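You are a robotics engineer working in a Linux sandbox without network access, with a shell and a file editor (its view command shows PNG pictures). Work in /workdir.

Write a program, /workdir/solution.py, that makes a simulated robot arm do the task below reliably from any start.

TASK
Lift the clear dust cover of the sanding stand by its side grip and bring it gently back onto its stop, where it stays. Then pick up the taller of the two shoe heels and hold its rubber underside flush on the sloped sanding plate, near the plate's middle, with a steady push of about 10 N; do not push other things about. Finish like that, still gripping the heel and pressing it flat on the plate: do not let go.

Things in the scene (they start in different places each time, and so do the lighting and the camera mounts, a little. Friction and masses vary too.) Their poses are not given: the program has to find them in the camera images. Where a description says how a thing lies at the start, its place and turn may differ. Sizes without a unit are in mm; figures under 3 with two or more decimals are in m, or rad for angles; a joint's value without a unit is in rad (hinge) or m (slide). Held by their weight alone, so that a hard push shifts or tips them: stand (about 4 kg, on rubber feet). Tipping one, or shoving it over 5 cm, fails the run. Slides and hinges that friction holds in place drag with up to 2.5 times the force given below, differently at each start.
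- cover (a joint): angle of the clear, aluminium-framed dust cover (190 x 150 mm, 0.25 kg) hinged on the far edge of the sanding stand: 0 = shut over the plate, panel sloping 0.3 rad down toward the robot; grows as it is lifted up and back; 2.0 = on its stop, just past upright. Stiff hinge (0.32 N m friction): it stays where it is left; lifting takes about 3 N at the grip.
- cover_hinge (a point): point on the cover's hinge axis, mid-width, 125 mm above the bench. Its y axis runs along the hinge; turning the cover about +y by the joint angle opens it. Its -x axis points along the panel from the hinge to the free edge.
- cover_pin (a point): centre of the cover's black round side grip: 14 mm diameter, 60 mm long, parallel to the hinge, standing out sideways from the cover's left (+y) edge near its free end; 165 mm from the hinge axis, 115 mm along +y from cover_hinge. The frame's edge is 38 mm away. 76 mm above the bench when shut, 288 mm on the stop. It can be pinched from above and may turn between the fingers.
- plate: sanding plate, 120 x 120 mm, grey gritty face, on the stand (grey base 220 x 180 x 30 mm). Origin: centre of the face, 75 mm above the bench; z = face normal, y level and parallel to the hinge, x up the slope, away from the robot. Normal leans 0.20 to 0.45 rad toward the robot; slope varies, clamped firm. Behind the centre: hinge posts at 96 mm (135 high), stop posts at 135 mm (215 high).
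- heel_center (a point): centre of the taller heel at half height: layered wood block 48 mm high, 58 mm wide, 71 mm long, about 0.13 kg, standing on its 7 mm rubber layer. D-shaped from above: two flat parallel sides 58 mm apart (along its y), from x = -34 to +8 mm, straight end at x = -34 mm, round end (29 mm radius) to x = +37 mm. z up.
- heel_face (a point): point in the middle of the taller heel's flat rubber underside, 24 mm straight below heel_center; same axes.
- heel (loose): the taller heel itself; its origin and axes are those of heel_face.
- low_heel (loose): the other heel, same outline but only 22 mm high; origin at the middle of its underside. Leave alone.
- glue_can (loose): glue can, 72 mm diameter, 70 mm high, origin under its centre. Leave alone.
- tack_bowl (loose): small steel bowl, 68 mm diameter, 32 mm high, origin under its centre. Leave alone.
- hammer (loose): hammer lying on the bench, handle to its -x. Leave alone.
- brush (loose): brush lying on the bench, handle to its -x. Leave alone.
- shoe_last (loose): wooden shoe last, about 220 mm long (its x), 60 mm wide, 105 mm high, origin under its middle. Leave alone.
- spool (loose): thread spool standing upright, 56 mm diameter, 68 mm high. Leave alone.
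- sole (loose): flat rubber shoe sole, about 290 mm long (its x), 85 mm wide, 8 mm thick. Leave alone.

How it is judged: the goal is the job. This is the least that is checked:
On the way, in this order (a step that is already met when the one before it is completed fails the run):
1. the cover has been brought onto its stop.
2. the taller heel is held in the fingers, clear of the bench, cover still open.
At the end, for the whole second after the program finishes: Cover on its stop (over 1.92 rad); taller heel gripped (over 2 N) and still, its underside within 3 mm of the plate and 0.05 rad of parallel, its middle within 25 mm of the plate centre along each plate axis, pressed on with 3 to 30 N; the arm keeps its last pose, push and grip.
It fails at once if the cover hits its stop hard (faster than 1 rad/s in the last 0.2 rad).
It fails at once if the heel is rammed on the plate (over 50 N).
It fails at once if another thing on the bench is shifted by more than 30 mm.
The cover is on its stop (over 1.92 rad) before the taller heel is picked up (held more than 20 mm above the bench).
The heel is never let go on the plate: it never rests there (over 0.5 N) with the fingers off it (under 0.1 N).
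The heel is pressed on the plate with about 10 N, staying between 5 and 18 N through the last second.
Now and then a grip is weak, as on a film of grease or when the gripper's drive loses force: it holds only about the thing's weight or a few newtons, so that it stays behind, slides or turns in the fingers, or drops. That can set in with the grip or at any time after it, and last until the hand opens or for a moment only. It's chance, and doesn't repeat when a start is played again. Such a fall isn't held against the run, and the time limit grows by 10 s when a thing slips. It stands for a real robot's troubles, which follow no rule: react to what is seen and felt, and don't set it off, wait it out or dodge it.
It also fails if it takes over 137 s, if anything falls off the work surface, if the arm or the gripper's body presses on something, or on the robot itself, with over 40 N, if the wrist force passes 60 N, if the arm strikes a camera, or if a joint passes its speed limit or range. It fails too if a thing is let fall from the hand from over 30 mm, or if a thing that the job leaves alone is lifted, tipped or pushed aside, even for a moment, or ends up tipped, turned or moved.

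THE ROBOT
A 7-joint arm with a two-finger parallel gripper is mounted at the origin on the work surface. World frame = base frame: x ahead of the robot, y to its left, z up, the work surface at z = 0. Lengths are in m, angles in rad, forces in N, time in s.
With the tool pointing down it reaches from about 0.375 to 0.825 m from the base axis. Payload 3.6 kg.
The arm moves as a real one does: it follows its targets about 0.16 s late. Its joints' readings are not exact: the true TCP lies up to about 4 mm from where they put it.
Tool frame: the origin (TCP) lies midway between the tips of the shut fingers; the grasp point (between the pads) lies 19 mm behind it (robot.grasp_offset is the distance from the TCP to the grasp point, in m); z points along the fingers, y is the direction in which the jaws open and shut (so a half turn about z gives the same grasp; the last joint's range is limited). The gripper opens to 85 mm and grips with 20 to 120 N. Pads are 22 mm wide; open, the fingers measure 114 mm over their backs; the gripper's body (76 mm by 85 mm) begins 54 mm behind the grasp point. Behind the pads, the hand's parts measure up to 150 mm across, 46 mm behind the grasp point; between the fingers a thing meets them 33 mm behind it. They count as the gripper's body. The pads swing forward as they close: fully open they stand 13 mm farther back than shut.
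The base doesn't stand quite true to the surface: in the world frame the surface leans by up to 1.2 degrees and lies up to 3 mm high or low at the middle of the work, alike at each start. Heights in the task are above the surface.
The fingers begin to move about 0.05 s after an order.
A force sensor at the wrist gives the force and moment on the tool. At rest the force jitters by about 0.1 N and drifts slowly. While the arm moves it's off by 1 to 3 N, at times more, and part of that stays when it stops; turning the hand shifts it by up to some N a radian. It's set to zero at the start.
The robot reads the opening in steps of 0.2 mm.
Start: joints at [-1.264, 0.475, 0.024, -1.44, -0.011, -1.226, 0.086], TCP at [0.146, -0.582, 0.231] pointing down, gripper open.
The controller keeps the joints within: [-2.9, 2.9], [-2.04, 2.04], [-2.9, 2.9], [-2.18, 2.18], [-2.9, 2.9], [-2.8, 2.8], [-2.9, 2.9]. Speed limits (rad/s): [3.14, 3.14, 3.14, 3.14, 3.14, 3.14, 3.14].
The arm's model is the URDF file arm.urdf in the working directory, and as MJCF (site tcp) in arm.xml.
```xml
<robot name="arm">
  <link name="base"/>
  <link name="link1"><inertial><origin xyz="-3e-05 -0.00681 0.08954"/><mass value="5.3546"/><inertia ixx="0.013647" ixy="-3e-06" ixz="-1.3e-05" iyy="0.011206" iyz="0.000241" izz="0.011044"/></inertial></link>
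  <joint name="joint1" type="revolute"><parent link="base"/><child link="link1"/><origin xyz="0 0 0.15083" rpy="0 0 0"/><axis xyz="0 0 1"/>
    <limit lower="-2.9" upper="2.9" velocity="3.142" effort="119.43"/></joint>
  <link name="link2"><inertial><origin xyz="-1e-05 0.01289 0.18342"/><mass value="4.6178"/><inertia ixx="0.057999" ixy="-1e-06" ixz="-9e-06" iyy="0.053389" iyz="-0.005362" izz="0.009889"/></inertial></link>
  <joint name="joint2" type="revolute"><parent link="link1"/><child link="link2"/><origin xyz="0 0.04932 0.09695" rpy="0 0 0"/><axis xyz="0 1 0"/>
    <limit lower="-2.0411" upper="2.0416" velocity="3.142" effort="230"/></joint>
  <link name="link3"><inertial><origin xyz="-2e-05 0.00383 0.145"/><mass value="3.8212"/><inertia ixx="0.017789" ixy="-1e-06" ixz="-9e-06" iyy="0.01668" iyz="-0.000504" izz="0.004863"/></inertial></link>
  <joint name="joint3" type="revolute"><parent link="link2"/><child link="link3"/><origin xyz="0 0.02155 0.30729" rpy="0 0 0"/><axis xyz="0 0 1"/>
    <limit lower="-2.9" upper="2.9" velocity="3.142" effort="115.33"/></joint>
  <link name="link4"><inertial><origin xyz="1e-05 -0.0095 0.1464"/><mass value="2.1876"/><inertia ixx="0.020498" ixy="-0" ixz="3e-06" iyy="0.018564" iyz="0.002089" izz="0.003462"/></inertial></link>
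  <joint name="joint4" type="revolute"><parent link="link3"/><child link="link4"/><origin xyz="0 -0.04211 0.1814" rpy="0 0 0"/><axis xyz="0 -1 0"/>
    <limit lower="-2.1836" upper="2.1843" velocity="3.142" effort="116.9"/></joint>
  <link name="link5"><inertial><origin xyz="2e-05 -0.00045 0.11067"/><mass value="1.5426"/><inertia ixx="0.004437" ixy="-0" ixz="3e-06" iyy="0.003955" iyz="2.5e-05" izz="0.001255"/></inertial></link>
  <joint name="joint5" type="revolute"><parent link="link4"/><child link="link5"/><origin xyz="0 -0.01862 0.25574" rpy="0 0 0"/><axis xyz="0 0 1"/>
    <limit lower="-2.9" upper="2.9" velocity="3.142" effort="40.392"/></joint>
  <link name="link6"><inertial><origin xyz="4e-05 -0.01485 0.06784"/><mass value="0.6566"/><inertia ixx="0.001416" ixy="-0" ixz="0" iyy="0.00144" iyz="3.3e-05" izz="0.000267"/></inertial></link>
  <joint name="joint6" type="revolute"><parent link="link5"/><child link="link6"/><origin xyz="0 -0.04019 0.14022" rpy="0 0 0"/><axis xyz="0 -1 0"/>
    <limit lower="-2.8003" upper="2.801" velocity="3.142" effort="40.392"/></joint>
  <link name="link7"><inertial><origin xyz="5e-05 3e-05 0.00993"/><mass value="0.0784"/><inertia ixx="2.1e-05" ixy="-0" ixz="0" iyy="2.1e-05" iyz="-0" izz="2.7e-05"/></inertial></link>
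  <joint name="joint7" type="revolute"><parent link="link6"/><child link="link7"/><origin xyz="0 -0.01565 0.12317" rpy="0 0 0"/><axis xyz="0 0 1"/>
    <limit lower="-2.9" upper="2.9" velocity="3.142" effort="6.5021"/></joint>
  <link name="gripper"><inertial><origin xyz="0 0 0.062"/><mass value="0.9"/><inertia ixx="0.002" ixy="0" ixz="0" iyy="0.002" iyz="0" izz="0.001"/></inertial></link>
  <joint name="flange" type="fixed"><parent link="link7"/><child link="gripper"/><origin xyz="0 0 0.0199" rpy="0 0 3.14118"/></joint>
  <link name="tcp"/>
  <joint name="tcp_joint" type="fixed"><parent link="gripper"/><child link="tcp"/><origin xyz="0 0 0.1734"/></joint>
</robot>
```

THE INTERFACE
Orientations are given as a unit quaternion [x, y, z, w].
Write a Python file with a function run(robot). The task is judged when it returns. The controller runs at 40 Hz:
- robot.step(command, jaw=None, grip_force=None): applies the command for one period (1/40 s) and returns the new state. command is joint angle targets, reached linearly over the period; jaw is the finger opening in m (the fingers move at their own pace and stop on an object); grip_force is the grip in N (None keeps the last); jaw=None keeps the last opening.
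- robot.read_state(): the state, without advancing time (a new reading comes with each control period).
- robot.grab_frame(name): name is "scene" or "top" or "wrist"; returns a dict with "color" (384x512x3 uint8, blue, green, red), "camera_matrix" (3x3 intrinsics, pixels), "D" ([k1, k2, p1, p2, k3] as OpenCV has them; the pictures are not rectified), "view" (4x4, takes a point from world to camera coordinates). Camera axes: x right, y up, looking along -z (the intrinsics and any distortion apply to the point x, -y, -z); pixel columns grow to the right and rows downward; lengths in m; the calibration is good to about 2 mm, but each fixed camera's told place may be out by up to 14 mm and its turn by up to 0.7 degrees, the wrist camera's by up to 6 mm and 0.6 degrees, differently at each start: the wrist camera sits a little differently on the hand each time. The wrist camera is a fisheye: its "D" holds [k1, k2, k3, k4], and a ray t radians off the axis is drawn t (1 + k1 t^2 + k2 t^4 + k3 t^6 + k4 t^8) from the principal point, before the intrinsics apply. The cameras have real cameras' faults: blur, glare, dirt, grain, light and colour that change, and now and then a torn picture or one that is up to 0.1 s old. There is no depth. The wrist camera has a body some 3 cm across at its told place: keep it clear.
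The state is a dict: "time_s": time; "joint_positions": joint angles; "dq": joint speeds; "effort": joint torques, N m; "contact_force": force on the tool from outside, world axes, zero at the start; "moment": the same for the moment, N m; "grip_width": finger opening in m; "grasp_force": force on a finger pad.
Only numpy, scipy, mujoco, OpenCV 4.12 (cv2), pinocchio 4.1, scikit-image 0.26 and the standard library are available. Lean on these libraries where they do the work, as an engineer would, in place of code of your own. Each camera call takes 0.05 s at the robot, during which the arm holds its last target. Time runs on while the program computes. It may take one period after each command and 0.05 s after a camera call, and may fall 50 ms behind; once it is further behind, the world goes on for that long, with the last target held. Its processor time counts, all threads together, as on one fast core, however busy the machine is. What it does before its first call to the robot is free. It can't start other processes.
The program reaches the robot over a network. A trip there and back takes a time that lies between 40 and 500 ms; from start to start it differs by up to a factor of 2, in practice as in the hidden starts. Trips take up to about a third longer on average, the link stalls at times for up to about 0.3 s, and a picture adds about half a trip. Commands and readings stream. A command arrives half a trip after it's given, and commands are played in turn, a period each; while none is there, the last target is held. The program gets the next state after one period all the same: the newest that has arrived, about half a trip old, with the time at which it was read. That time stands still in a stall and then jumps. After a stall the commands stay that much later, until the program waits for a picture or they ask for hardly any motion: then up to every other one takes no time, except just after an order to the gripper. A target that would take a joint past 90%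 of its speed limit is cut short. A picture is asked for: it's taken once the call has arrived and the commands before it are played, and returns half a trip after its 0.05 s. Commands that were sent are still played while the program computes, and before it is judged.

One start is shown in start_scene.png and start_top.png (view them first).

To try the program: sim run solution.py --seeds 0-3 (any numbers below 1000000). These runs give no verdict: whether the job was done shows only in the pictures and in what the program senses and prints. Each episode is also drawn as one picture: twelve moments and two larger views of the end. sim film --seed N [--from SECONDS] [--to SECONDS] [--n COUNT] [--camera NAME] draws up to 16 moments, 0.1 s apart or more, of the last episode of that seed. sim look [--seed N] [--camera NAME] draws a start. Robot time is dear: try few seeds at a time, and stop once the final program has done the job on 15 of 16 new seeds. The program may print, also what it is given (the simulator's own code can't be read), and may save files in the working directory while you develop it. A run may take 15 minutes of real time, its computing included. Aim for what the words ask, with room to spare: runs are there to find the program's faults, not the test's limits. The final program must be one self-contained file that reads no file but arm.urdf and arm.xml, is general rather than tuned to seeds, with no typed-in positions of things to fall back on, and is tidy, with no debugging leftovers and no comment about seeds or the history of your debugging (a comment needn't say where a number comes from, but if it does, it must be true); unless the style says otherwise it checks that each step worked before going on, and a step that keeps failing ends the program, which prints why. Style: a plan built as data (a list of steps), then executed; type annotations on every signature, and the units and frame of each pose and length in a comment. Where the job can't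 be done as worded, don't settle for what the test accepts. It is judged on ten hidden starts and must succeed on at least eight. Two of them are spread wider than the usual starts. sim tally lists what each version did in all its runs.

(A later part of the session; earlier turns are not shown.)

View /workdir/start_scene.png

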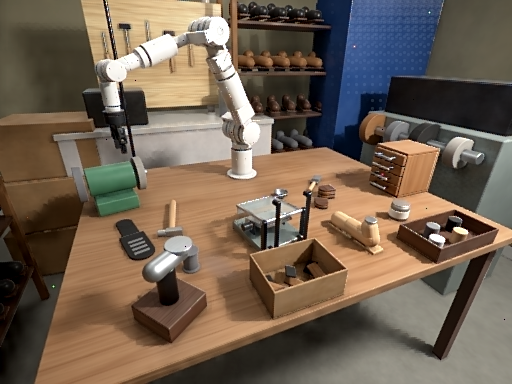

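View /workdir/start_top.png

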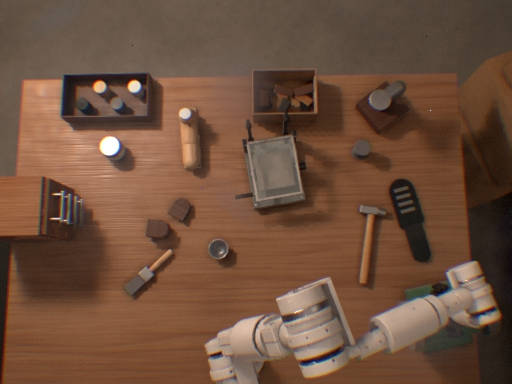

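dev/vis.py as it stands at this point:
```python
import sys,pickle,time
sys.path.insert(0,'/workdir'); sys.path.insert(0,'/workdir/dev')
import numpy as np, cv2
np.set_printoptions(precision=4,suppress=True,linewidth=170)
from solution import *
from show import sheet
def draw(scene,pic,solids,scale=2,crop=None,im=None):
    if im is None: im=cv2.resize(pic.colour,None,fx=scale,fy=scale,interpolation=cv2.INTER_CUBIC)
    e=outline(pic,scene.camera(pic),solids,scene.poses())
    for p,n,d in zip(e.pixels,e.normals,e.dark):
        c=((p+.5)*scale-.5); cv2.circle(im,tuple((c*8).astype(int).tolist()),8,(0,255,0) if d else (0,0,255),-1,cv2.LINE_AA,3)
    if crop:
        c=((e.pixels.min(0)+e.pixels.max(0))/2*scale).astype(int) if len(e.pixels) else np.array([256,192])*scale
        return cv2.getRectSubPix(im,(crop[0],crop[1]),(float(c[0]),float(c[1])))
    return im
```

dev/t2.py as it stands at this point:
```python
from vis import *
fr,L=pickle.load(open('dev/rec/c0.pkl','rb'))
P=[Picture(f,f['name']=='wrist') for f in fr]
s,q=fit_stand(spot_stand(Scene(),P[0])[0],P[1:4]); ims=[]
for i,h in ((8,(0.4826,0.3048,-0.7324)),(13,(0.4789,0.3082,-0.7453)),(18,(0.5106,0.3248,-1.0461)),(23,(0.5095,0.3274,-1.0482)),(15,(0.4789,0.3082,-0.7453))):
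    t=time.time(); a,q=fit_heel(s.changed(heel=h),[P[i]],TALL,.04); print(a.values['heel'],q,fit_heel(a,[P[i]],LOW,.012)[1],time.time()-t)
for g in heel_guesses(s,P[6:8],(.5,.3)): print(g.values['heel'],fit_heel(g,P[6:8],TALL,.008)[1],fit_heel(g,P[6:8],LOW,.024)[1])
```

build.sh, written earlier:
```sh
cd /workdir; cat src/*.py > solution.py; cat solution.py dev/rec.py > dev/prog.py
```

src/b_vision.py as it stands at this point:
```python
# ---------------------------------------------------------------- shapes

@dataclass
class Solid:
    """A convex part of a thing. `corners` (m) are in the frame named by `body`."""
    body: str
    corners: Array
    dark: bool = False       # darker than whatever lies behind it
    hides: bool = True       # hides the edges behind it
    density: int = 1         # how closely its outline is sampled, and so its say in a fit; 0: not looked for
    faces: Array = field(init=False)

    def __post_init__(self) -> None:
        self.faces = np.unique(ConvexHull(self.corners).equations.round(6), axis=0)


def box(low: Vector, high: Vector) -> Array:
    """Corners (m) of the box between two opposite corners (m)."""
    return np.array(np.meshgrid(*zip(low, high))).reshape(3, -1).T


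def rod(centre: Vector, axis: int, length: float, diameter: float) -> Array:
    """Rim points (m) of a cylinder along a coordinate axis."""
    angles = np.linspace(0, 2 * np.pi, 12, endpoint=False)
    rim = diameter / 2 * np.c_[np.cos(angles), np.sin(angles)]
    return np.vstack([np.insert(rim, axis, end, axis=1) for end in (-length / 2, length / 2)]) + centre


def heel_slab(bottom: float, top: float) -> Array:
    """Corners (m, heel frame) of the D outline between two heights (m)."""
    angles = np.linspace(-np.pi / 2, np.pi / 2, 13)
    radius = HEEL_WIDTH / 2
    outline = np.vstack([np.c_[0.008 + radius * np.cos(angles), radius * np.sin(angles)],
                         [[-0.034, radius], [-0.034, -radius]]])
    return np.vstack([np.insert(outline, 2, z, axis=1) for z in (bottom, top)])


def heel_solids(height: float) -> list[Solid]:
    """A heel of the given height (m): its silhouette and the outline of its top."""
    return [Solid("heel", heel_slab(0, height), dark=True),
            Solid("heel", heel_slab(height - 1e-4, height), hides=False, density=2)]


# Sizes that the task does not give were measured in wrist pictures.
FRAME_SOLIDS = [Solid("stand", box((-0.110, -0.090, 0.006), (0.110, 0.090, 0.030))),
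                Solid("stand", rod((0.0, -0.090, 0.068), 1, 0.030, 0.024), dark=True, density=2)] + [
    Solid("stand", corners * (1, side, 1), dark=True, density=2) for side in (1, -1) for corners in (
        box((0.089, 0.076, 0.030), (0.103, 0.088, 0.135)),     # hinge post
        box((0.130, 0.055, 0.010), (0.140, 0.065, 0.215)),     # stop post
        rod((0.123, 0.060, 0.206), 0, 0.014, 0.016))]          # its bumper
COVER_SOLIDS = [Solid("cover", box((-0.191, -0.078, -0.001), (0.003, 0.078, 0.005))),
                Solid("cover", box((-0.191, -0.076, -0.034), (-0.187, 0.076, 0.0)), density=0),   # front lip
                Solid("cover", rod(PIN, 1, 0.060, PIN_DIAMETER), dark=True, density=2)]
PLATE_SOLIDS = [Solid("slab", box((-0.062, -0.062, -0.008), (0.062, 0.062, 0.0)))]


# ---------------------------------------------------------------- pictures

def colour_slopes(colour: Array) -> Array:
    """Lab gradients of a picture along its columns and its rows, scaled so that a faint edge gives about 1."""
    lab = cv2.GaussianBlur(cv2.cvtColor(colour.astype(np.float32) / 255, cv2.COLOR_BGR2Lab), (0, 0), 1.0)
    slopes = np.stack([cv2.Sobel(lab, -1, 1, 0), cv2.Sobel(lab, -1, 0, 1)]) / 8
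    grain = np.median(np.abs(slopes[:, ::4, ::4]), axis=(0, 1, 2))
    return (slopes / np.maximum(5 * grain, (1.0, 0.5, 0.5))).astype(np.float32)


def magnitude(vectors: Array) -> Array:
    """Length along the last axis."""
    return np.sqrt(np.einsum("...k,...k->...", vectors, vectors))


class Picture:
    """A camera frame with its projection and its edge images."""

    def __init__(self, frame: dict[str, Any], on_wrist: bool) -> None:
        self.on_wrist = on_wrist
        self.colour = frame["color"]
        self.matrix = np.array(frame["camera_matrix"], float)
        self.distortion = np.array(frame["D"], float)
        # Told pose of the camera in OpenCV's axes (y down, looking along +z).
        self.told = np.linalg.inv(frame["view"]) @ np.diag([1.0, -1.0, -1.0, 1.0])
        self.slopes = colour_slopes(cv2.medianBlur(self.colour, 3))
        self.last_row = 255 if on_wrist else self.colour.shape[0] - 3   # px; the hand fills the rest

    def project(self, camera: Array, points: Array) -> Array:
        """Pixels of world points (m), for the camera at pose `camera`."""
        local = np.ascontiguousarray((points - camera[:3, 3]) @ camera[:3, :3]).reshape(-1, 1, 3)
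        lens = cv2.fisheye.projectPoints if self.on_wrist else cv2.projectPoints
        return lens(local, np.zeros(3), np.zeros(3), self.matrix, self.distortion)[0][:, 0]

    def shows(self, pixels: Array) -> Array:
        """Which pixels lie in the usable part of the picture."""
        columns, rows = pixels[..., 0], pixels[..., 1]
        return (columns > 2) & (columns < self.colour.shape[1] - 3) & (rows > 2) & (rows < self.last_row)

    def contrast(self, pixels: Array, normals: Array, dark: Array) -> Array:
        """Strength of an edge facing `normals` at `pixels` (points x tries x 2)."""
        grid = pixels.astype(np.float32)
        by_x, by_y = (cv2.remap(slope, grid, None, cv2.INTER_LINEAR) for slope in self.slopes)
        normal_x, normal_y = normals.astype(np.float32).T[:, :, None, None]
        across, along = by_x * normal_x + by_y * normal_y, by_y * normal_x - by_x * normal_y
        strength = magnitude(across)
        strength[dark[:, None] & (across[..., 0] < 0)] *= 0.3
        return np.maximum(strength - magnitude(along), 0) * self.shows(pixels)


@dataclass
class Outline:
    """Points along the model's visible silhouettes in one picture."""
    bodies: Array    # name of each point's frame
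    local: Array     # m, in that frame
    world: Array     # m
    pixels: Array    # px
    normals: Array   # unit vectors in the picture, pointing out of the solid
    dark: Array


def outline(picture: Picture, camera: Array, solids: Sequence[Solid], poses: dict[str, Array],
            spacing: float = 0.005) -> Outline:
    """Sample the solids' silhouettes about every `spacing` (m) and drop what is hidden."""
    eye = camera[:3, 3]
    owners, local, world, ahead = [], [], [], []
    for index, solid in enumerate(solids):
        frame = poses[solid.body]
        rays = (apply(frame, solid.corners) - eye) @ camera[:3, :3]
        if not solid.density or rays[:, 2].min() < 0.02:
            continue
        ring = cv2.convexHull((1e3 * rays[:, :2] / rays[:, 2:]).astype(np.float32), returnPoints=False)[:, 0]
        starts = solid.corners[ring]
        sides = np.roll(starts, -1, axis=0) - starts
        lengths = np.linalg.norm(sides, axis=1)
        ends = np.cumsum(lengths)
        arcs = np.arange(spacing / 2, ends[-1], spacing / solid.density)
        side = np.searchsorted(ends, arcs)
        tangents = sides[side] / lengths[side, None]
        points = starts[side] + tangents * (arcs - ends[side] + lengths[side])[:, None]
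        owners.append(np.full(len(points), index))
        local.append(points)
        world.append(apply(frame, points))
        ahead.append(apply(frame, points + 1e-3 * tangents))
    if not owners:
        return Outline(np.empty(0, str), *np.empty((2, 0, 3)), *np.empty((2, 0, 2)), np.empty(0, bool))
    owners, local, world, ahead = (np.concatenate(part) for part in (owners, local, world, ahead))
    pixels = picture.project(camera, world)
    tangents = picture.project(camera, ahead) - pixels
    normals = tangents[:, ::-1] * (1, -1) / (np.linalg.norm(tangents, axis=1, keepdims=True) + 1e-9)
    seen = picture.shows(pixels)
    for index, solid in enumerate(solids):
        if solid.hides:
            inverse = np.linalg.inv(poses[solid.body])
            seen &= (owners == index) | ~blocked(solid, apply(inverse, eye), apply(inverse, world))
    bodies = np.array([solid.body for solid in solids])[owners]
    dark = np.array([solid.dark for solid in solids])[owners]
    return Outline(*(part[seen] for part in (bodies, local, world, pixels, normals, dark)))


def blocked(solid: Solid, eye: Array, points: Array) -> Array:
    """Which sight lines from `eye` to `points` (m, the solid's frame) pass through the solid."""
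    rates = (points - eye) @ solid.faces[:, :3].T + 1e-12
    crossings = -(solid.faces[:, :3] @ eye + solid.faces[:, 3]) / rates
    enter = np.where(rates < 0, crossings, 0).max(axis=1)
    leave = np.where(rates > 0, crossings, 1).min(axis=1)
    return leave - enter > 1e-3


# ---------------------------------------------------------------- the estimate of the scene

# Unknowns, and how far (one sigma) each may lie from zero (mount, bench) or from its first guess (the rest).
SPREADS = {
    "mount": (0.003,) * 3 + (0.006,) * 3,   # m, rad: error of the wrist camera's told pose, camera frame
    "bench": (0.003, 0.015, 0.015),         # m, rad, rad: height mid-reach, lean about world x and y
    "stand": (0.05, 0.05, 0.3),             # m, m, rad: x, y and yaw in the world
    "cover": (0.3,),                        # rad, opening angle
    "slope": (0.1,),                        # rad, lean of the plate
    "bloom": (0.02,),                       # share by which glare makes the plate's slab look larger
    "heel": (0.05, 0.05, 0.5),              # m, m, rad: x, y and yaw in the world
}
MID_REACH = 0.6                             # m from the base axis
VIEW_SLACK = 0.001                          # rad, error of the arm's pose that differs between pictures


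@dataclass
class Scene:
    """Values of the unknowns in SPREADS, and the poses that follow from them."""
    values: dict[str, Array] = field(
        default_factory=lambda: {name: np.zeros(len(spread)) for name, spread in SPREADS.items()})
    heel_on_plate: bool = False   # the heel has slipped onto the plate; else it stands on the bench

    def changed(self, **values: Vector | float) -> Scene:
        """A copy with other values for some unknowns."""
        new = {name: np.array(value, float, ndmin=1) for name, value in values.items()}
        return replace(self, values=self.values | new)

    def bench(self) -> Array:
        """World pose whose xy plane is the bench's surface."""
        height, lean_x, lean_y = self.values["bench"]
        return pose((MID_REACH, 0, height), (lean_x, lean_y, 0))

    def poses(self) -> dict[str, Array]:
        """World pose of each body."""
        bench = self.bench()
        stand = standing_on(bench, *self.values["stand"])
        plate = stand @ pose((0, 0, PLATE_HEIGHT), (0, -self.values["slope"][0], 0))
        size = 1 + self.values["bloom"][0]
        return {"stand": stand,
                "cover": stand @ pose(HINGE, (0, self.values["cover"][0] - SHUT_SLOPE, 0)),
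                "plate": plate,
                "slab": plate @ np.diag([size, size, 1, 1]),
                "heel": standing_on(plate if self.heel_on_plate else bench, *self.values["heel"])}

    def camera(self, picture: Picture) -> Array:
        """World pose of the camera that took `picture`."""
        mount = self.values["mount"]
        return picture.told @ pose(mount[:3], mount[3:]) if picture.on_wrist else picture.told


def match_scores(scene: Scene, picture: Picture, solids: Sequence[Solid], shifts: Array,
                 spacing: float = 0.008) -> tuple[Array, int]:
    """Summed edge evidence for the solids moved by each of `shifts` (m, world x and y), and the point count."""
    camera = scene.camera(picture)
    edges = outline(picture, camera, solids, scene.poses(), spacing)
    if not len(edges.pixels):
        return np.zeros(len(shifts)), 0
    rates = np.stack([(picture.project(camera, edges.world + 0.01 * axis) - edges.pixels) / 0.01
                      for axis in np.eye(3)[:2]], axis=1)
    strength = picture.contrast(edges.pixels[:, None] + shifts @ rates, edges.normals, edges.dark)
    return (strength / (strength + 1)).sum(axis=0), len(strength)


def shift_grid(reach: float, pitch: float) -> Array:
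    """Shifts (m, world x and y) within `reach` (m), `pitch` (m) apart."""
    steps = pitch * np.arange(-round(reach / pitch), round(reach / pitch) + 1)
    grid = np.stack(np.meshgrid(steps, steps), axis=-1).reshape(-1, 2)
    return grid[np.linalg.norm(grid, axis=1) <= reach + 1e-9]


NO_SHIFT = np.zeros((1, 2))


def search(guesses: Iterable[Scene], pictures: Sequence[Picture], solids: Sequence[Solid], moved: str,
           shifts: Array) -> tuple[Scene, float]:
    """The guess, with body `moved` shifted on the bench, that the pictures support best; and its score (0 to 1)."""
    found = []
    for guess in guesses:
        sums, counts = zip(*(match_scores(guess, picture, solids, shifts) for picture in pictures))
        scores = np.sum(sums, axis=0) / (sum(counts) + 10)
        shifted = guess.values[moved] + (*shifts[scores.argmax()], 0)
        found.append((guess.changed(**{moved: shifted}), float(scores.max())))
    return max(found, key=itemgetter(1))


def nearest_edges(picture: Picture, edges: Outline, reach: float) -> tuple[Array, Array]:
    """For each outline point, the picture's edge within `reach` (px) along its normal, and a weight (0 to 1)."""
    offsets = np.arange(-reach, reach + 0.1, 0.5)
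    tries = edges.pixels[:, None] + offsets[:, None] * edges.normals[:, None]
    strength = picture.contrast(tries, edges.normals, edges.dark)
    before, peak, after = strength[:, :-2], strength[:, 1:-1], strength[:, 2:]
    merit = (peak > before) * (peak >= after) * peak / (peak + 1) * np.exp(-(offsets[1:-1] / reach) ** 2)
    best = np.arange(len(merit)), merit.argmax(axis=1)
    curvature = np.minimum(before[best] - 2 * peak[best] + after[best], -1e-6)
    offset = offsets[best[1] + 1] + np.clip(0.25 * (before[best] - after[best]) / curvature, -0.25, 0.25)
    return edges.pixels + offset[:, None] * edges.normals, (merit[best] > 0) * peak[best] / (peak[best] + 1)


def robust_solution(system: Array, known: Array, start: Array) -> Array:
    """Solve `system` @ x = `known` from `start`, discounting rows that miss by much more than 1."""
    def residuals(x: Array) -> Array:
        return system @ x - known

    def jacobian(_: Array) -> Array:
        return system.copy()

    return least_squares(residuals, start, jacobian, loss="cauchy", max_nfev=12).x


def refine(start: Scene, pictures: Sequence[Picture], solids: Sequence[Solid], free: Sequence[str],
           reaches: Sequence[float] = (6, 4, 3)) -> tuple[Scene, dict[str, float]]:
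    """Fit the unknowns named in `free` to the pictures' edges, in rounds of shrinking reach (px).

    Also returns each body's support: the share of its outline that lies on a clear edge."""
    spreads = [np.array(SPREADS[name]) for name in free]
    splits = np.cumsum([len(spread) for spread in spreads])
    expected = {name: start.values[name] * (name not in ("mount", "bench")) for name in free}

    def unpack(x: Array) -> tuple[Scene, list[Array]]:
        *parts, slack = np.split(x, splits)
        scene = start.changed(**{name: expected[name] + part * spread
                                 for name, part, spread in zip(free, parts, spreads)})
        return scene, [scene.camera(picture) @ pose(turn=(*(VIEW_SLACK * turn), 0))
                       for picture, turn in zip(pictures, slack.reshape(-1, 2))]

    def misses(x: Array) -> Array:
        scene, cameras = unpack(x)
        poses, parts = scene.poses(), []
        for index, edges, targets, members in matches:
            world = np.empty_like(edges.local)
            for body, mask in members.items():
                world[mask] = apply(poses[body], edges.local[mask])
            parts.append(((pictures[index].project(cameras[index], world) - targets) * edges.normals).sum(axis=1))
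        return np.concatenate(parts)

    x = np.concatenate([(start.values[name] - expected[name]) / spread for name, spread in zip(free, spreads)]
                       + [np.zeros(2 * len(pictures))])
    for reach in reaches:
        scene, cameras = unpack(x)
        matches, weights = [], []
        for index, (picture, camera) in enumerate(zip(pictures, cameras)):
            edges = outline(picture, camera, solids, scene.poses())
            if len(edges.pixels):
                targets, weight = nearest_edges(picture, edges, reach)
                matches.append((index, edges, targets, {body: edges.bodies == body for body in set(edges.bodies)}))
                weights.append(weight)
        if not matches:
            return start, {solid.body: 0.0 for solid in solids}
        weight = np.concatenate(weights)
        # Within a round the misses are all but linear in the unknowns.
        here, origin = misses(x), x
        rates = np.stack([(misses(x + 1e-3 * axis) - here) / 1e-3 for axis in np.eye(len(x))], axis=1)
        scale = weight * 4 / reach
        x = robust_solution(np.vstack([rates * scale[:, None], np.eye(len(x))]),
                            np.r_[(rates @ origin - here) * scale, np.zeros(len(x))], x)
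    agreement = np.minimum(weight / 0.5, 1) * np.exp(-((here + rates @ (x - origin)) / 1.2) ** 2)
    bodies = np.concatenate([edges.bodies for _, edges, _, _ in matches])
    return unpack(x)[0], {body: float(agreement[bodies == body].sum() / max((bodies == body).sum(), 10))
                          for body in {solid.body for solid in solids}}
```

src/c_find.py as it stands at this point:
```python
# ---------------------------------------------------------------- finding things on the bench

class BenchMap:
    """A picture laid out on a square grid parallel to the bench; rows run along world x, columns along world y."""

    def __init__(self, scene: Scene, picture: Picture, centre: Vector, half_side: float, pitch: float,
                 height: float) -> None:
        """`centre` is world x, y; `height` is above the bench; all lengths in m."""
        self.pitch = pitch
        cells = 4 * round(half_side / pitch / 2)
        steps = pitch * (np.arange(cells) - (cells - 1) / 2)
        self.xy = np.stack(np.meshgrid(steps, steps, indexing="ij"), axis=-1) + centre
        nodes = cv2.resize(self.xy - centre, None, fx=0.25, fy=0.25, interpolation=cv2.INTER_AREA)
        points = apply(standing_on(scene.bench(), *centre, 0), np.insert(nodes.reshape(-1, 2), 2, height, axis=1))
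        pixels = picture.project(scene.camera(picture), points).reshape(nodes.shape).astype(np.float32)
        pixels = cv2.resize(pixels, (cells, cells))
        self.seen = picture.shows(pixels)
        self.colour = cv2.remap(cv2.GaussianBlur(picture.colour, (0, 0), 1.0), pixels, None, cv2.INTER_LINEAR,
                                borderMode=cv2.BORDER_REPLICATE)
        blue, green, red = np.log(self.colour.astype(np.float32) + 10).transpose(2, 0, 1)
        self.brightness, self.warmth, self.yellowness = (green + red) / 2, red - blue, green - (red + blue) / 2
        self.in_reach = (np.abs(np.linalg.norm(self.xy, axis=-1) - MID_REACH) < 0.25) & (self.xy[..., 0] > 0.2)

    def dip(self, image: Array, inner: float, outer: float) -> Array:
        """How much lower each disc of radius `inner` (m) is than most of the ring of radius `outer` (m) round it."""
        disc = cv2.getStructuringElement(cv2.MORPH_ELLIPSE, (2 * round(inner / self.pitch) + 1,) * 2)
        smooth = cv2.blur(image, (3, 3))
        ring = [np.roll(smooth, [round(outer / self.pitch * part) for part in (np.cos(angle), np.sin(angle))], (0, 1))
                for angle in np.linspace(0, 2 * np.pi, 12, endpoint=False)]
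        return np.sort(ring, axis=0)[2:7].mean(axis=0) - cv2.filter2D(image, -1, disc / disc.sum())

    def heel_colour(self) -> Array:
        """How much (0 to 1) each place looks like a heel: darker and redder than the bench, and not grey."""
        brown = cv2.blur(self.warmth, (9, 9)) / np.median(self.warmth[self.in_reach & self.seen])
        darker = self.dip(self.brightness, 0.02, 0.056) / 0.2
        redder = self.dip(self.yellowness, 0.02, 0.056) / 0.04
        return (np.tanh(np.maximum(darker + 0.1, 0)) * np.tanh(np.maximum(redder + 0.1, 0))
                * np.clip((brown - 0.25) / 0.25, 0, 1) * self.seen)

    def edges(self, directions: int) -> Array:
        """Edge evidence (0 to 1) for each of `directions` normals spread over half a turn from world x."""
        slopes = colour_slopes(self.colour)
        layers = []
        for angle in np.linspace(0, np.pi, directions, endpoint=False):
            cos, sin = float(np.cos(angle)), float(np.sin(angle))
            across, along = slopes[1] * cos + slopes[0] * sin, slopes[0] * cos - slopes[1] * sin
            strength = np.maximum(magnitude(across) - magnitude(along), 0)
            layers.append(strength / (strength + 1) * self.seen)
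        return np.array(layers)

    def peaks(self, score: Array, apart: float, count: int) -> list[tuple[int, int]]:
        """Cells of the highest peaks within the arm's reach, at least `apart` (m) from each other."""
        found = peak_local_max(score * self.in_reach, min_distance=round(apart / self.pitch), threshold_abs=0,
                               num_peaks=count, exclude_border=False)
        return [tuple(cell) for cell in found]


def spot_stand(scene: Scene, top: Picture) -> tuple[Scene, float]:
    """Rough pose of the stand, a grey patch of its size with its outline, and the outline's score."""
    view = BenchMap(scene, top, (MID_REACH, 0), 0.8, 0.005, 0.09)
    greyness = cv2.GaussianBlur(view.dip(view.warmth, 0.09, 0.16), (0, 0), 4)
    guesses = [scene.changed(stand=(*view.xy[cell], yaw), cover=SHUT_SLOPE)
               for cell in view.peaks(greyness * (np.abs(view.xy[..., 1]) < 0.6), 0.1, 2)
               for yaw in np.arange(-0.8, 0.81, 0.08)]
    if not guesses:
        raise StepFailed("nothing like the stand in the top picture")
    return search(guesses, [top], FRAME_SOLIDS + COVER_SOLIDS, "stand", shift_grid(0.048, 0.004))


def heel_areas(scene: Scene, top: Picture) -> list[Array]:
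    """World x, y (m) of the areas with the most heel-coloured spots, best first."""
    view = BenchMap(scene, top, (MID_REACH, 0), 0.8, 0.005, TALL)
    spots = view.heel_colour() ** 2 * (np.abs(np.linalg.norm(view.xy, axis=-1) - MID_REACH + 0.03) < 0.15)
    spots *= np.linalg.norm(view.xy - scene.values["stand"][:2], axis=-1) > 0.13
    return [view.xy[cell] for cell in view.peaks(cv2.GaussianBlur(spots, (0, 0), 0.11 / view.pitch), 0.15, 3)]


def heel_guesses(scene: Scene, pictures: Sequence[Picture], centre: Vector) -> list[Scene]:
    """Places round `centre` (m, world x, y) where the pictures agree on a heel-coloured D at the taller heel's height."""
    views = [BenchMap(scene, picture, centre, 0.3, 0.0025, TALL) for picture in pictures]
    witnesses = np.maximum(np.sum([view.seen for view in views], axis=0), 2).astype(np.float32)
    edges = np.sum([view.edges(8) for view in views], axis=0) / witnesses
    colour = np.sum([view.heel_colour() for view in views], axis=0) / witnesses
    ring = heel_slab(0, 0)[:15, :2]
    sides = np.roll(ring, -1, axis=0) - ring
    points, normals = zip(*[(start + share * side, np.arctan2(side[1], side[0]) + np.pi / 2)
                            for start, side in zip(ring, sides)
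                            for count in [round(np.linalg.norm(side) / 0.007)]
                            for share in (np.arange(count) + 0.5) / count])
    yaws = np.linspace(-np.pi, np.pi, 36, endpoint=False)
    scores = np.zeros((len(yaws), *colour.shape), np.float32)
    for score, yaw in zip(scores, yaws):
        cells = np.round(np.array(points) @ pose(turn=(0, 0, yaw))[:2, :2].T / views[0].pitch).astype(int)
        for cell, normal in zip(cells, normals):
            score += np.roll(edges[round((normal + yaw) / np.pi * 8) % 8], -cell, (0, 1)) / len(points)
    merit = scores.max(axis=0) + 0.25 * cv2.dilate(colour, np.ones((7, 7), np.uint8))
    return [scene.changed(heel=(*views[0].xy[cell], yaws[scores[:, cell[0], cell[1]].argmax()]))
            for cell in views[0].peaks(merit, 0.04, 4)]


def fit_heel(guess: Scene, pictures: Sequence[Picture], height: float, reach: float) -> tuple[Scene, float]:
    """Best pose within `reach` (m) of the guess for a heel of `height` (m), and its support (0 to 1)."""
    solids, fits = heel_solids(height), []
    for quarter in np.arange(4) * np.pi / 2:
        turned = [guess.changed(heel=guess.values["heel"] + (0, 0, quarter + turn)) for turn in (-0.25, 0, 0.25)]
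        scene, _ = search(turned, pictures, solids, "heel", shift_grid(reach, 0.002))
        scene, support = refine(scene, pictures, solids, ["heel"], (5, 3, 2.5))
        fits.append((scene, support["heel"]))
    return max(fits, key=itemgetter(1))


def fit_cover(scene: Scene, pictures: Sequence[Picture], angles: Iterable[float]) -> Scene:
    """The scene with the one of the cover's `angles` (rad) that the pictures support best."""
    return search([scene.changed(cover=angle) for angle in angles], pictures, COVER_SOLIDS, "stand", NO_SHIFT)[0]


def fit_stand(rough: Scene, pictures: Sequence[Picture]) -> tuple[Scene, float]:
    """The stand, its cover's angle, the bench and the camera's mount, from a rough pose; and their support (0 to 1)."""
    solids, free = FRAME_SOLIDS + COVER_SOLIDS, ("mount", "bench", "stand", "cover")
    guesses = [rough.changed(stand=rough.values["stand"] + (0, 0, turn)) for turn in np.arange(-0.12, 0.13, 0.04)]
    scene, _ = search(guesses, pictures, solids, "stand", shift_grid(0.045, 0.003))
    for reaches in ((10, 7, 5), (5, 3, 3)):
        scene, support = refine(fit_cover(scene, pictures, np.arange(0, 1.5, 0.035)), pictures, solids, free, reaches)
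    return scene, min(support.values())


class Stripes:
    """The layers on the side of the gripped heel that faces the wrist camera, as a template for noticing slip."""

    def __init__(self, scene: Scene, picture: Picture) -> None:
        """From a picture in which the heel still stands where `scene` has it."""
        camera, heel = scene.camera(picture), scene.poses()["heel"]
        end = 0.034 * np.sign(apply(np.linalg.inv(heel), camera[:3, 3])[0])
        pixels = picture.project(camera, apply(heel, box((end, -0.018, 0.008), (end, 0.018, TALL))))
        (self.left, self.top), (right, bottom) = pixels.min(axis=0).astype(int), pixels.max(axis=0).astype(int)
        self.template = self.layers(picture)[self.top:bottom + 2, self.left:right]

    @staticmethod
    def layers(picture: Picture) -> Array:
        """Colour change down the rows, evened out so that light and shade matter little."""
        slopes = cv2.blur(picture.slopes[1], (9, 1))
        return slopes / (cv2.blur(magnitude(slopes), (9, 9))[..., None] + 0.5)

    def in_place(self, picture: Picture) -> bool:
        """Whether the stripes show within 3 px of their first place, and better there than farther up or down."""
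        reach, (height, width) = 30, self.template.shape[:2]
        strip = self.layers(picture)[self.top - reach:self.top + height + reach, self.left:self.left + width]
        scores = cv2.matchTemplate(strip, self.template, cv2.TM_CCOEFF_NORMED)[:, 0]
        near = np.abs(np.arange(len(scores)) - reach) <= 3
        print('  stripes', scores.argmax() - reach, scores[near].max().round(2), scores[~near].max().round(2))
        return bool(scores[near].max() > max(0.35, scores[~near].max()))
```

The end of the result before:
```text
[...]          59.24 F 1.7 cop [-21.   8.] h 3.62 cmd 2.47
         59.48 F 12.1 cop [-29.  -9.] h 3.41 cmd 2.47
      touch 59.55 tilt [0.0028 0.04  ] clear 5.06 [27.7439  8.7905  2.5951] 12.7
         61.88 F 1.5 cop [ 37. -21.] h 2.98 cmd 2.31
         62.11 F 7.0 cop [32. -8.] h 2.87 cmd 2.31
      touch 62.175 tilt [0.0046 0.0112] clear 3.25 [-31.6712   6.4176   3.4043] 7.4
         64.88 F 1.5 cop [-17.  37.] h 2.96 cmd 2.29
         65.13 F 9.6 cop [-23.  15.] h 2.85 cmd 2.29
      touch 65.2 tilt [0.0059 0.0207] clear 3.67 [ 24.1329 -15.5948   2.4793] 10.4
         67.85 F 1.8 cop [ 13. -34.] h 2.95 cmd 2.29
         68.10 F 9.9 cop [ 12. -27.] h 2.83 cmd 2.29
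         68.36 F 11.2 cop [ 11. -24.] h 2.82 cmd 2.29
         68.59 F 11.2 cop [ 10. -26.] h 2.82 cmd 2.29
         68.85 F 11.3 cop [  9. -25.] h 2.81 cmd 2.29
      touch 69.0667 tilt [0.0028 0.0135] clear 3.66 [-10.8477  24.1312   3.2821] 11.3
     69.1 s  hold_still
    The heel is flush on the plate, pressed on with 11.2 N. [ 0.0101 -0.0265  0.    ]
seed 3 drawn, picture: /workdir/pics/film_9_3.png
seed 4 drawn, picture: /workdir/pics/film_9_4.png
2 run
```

```bash
cd /workdir && cat > dev/t2.py <<'E'
from vis import *
fr,L=pickle.load(open('dev/rec/d3.pkl','rb'))
P=[Picture(f,f['name']=='wrist') for f in fr]
sheet([fr[i]['color'] for i in (0,6,7,8,9,10)],3,1.3,'dev/m.png')
E
python3 dev/t2.py
```

View /workdir/dev/m.png

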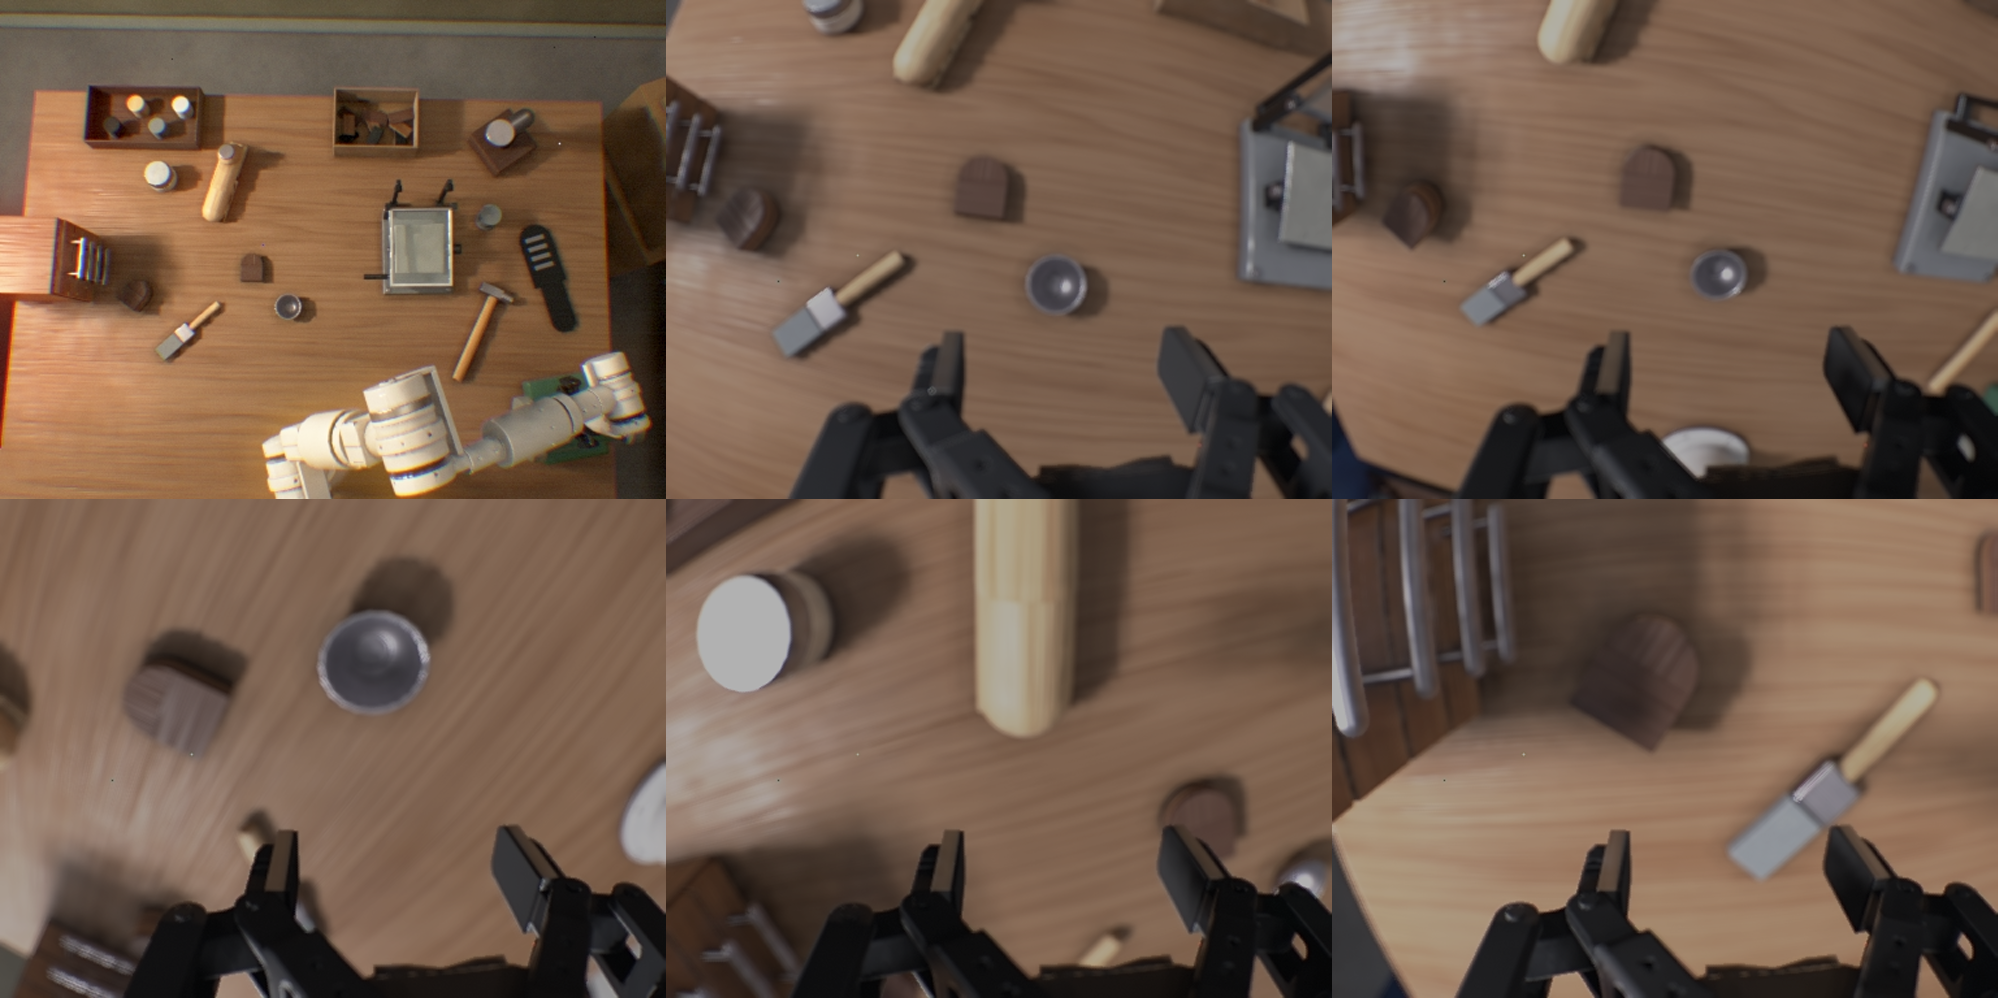

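```bash
cd /workdir && python3 - <<'E'
s=open('/workdir/src/b_vision.py').read()
s=s.replace('''    return (slopes / np.maximum(5 * grain, (1.0, 0.5, 0.5))).astype(np.float32)''','''    light = np.clip(cv2.blur(lab[..., 0], (15, 15)), 15, 60)[..., None]
    return (slopes / np.maximum(5 * grain, light * (0.02, 0.01, 0.01))).astype(np.float32)''')
s=s.replace("scaled so that a faint edge gives about 1.","scaled to about 1 for a faint edge, in light or shade.")
open('/workdir/src/b_vision.py','w').write(s)
s=open('/workdir/src/c_find.py').read()
s=s.replace("centre, 0.3, 0.0025, TALL","centre, 0.42, 0.003, TALL").replace("for turn in (-0.25, 0, 0.25)]","\n                  for turn in (0, -0.26, 0.26, -0.52, 0.52, 0.78)]").replace("quarter + turn)) \n","quarter + turn))\n").replace("views[0].peaks(merit, 0.04, 4)]","views[0].peaks(merit, 0.04, 5)]")
s=s.replace('''def fit_cover(''','''def top_busyness(scene: Scene, pictures: Sequence[Picture]) -> float:
    """Edge strength within what `scene` takes for the taller heel's top; a real one is plain wood."""
    points = apply(scene.poses()["heel"], np.insert(shift_grid(0.02, 0.002), 2, TALL, axis=1))
    strengths = []
    for picture in pictures:
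        pixels = picture.project(scene.camera(picture), points)
        columns, rows = pixels[picture.shows(pixels)].round().astype(int).T
        strengths.append(np.linalg.norm(picture.slopes[:, rows, columns], axis=(0, 2)))
    return float(np.concatenate(strengths + [[0]]).mean())


def fit_cover(''')
open('/workdir/src/c_find.py','w').write(s)
E
sh dev/build.sh
cat > dev/t_heel.py <<'E'
from vis import *
for n,idx,area in (('c0',(6,7),(.52,.31)),('b1',(6,7),(.51,.29)),('a2',(6,7),(.46,.21)),('d3',(6,7),(.48,.14)),('d4',(6,7),(.48,.29))):
    fr,L=pickle.load(open(f'dev/rec/{n}.pkl','rb'))
    P=[Picture(f,f['name']=='wrist') for f in fr[:11]]
    s,q=fit_stand(spot_stand(Scene(),P[0])[0],P[1:4]); Q=[P[i] for i in idx]; print(n,s.values['stand'],s.values['cover'],round(q,2))
    t=time.time()
    for g in heel_guesses(s,Q,area):
        a,ta=fit_heel(g,Q,TALL,.008); print('  ',g.values['heel'],a.values['heel'],'%.2f %.2f busy %.2f'%(ta,fit_heel(g,Q,LOW,.024)[1],top_busyness(a,Q)))
    print(time.time()-t)
    if n=='d3':
        a,ta=fit_heel(s.changed(heel=(.4164,.4131,0)),P[10:11],TALL,.04); print(a.values['heel'],ta,fit_heel(a,P[10:11],LOW,.012)[1])
E
python3 dev/t_heel.py
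```

```text
c0 [ 0.5499 -0.1179 -0.1991] [0.2952] 0.58
   [ 0.4885  0.2995 -0.6981] [ 0.4892  0.2988 -0.7338] 0.62 0.49 busy 0.51
   [ 0.4105  0.5785 -1.7453] [ 0.407   0.5794 -1.7327] 0.36 0.40 busy 2.96
   [ 0.5905  0.3835 -0.6981] [ 0.5962  0.3805 -0.8911] 0.34 0.38 busy 1.26
   [ 0.4705  0.5575 -2.9671] [ 0.4689  0.5559 -0.0309] 0.33 0.42 busy 4.91
   [ 0.4255  0.6655 -1.7453] [ 0.4296  0.6805 -0.1185] 0.43 0.35 busy 2.57
2.5922584533691406
b1 [ 0.5904 -0.0342  0.1694] [0.1405] 0.55
   [0.5085 0.3485 0.1745] [0.5083 0.3481 0.2187] 0.62 0.69 busy 0.53
   [ 0.5325  0.2525 -2.4435] [ 0.5351  0.2514 -2.4035] 0.71 0.50 busy 0.46
   [ 0.6045  0.2375 -2.9671] [0.5982 0.2315 0.7517] 0.29 0.33 busy 1.29
   [ 0.6675  0.2315 -0.3491] [0.6675 0.235  2.8486] 0.38 0.36 busy 0.89
   [ 0.6225  0.4145 -2.9671] [ 0.6165  0.4209 -3.1407] 0.39 0.41 busy 0.99
1.8834466934204102
a2 [ 0.4457 -0.2962 -0.1689] [0.2233] 0.63
   [ 0.4465  0.1845 -1.2217] [ 0.4468  0.1842 -1.2831] 0.62 0.46 busy 0.40
   [ 0.6625  0.3495 -1.9199] [0.6709 0.3491 3.0337] 0.33 0.40 busy 1.65
   [ 0.6805  0.4095 -3.1416] [0.6841 0.41   2.1778] 0.40 0.33 busy 0.27
   [ 0.3805  0.0825 -1.5708] [0.377  0.0742 1.5819] 0.41 0.49 busy 3.48
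   [0.5125 0.3675 0.3491] [0.506  0.3735 4.904 ] 0.42 0.61 busy 0.72
2.568295478820801
d3 [ 0.5283 -0.2781  0.0195] [0.1355] 0.59
   [0.4785 0.1565 0.    ] [0.4789 0.1547 0.0139] 0.44 0.75 busy 0.45
   [ 0.4065  0.4475 -0.6981] [ 0.4059  0.448  -0.6609] 0.70 0.69 busy 1.20
   [0.3825 0.0575 0.6981] [0.3817 0.0563 2.1235] 0.45 0.44 busy 3.06
   [ 0.6345 -0.2155  1.9199] [ 0.6401 -0.2201  4.6845] 0.33 0.39 busy 3.82
   [ 0.4875  0.5585 -0.1745] [ 0.4828  0.5626 -0.1103] 0.38 0.42 busy 5.67
2.5755438804626465
[ 0.4075  0.4491 -0.6292] 0.570564626630584 0.4483598023463754
d4 [ 0.5471 -0.1036 -0.1889] [0.1166] 0.61
   [0.4635 0.2885 2.9671] [0.4599 0.2893 2.9787] 0.74 0.49 busy 0.32
   [ 0.3735  0.0695 -0.1745] [0.3743 0.075  3.4109] 0.39 0.47 busy 2.50
   [ 0.5055  0.3725 -1.7453] [ 0.5117  0.3802 -0.0464] 0.42 0.67 busy 0.69
   [0.5175 0.6725 0.1745] [0.5197 0.6698 0.0074] 0.44 0.47 busy 2.13
   [ 0.5415  0.5825 -1.3963] [ 0.5437  0.5811 -1.5581] 0.39 0.40 busy 2.88
2.6372060775756836
```

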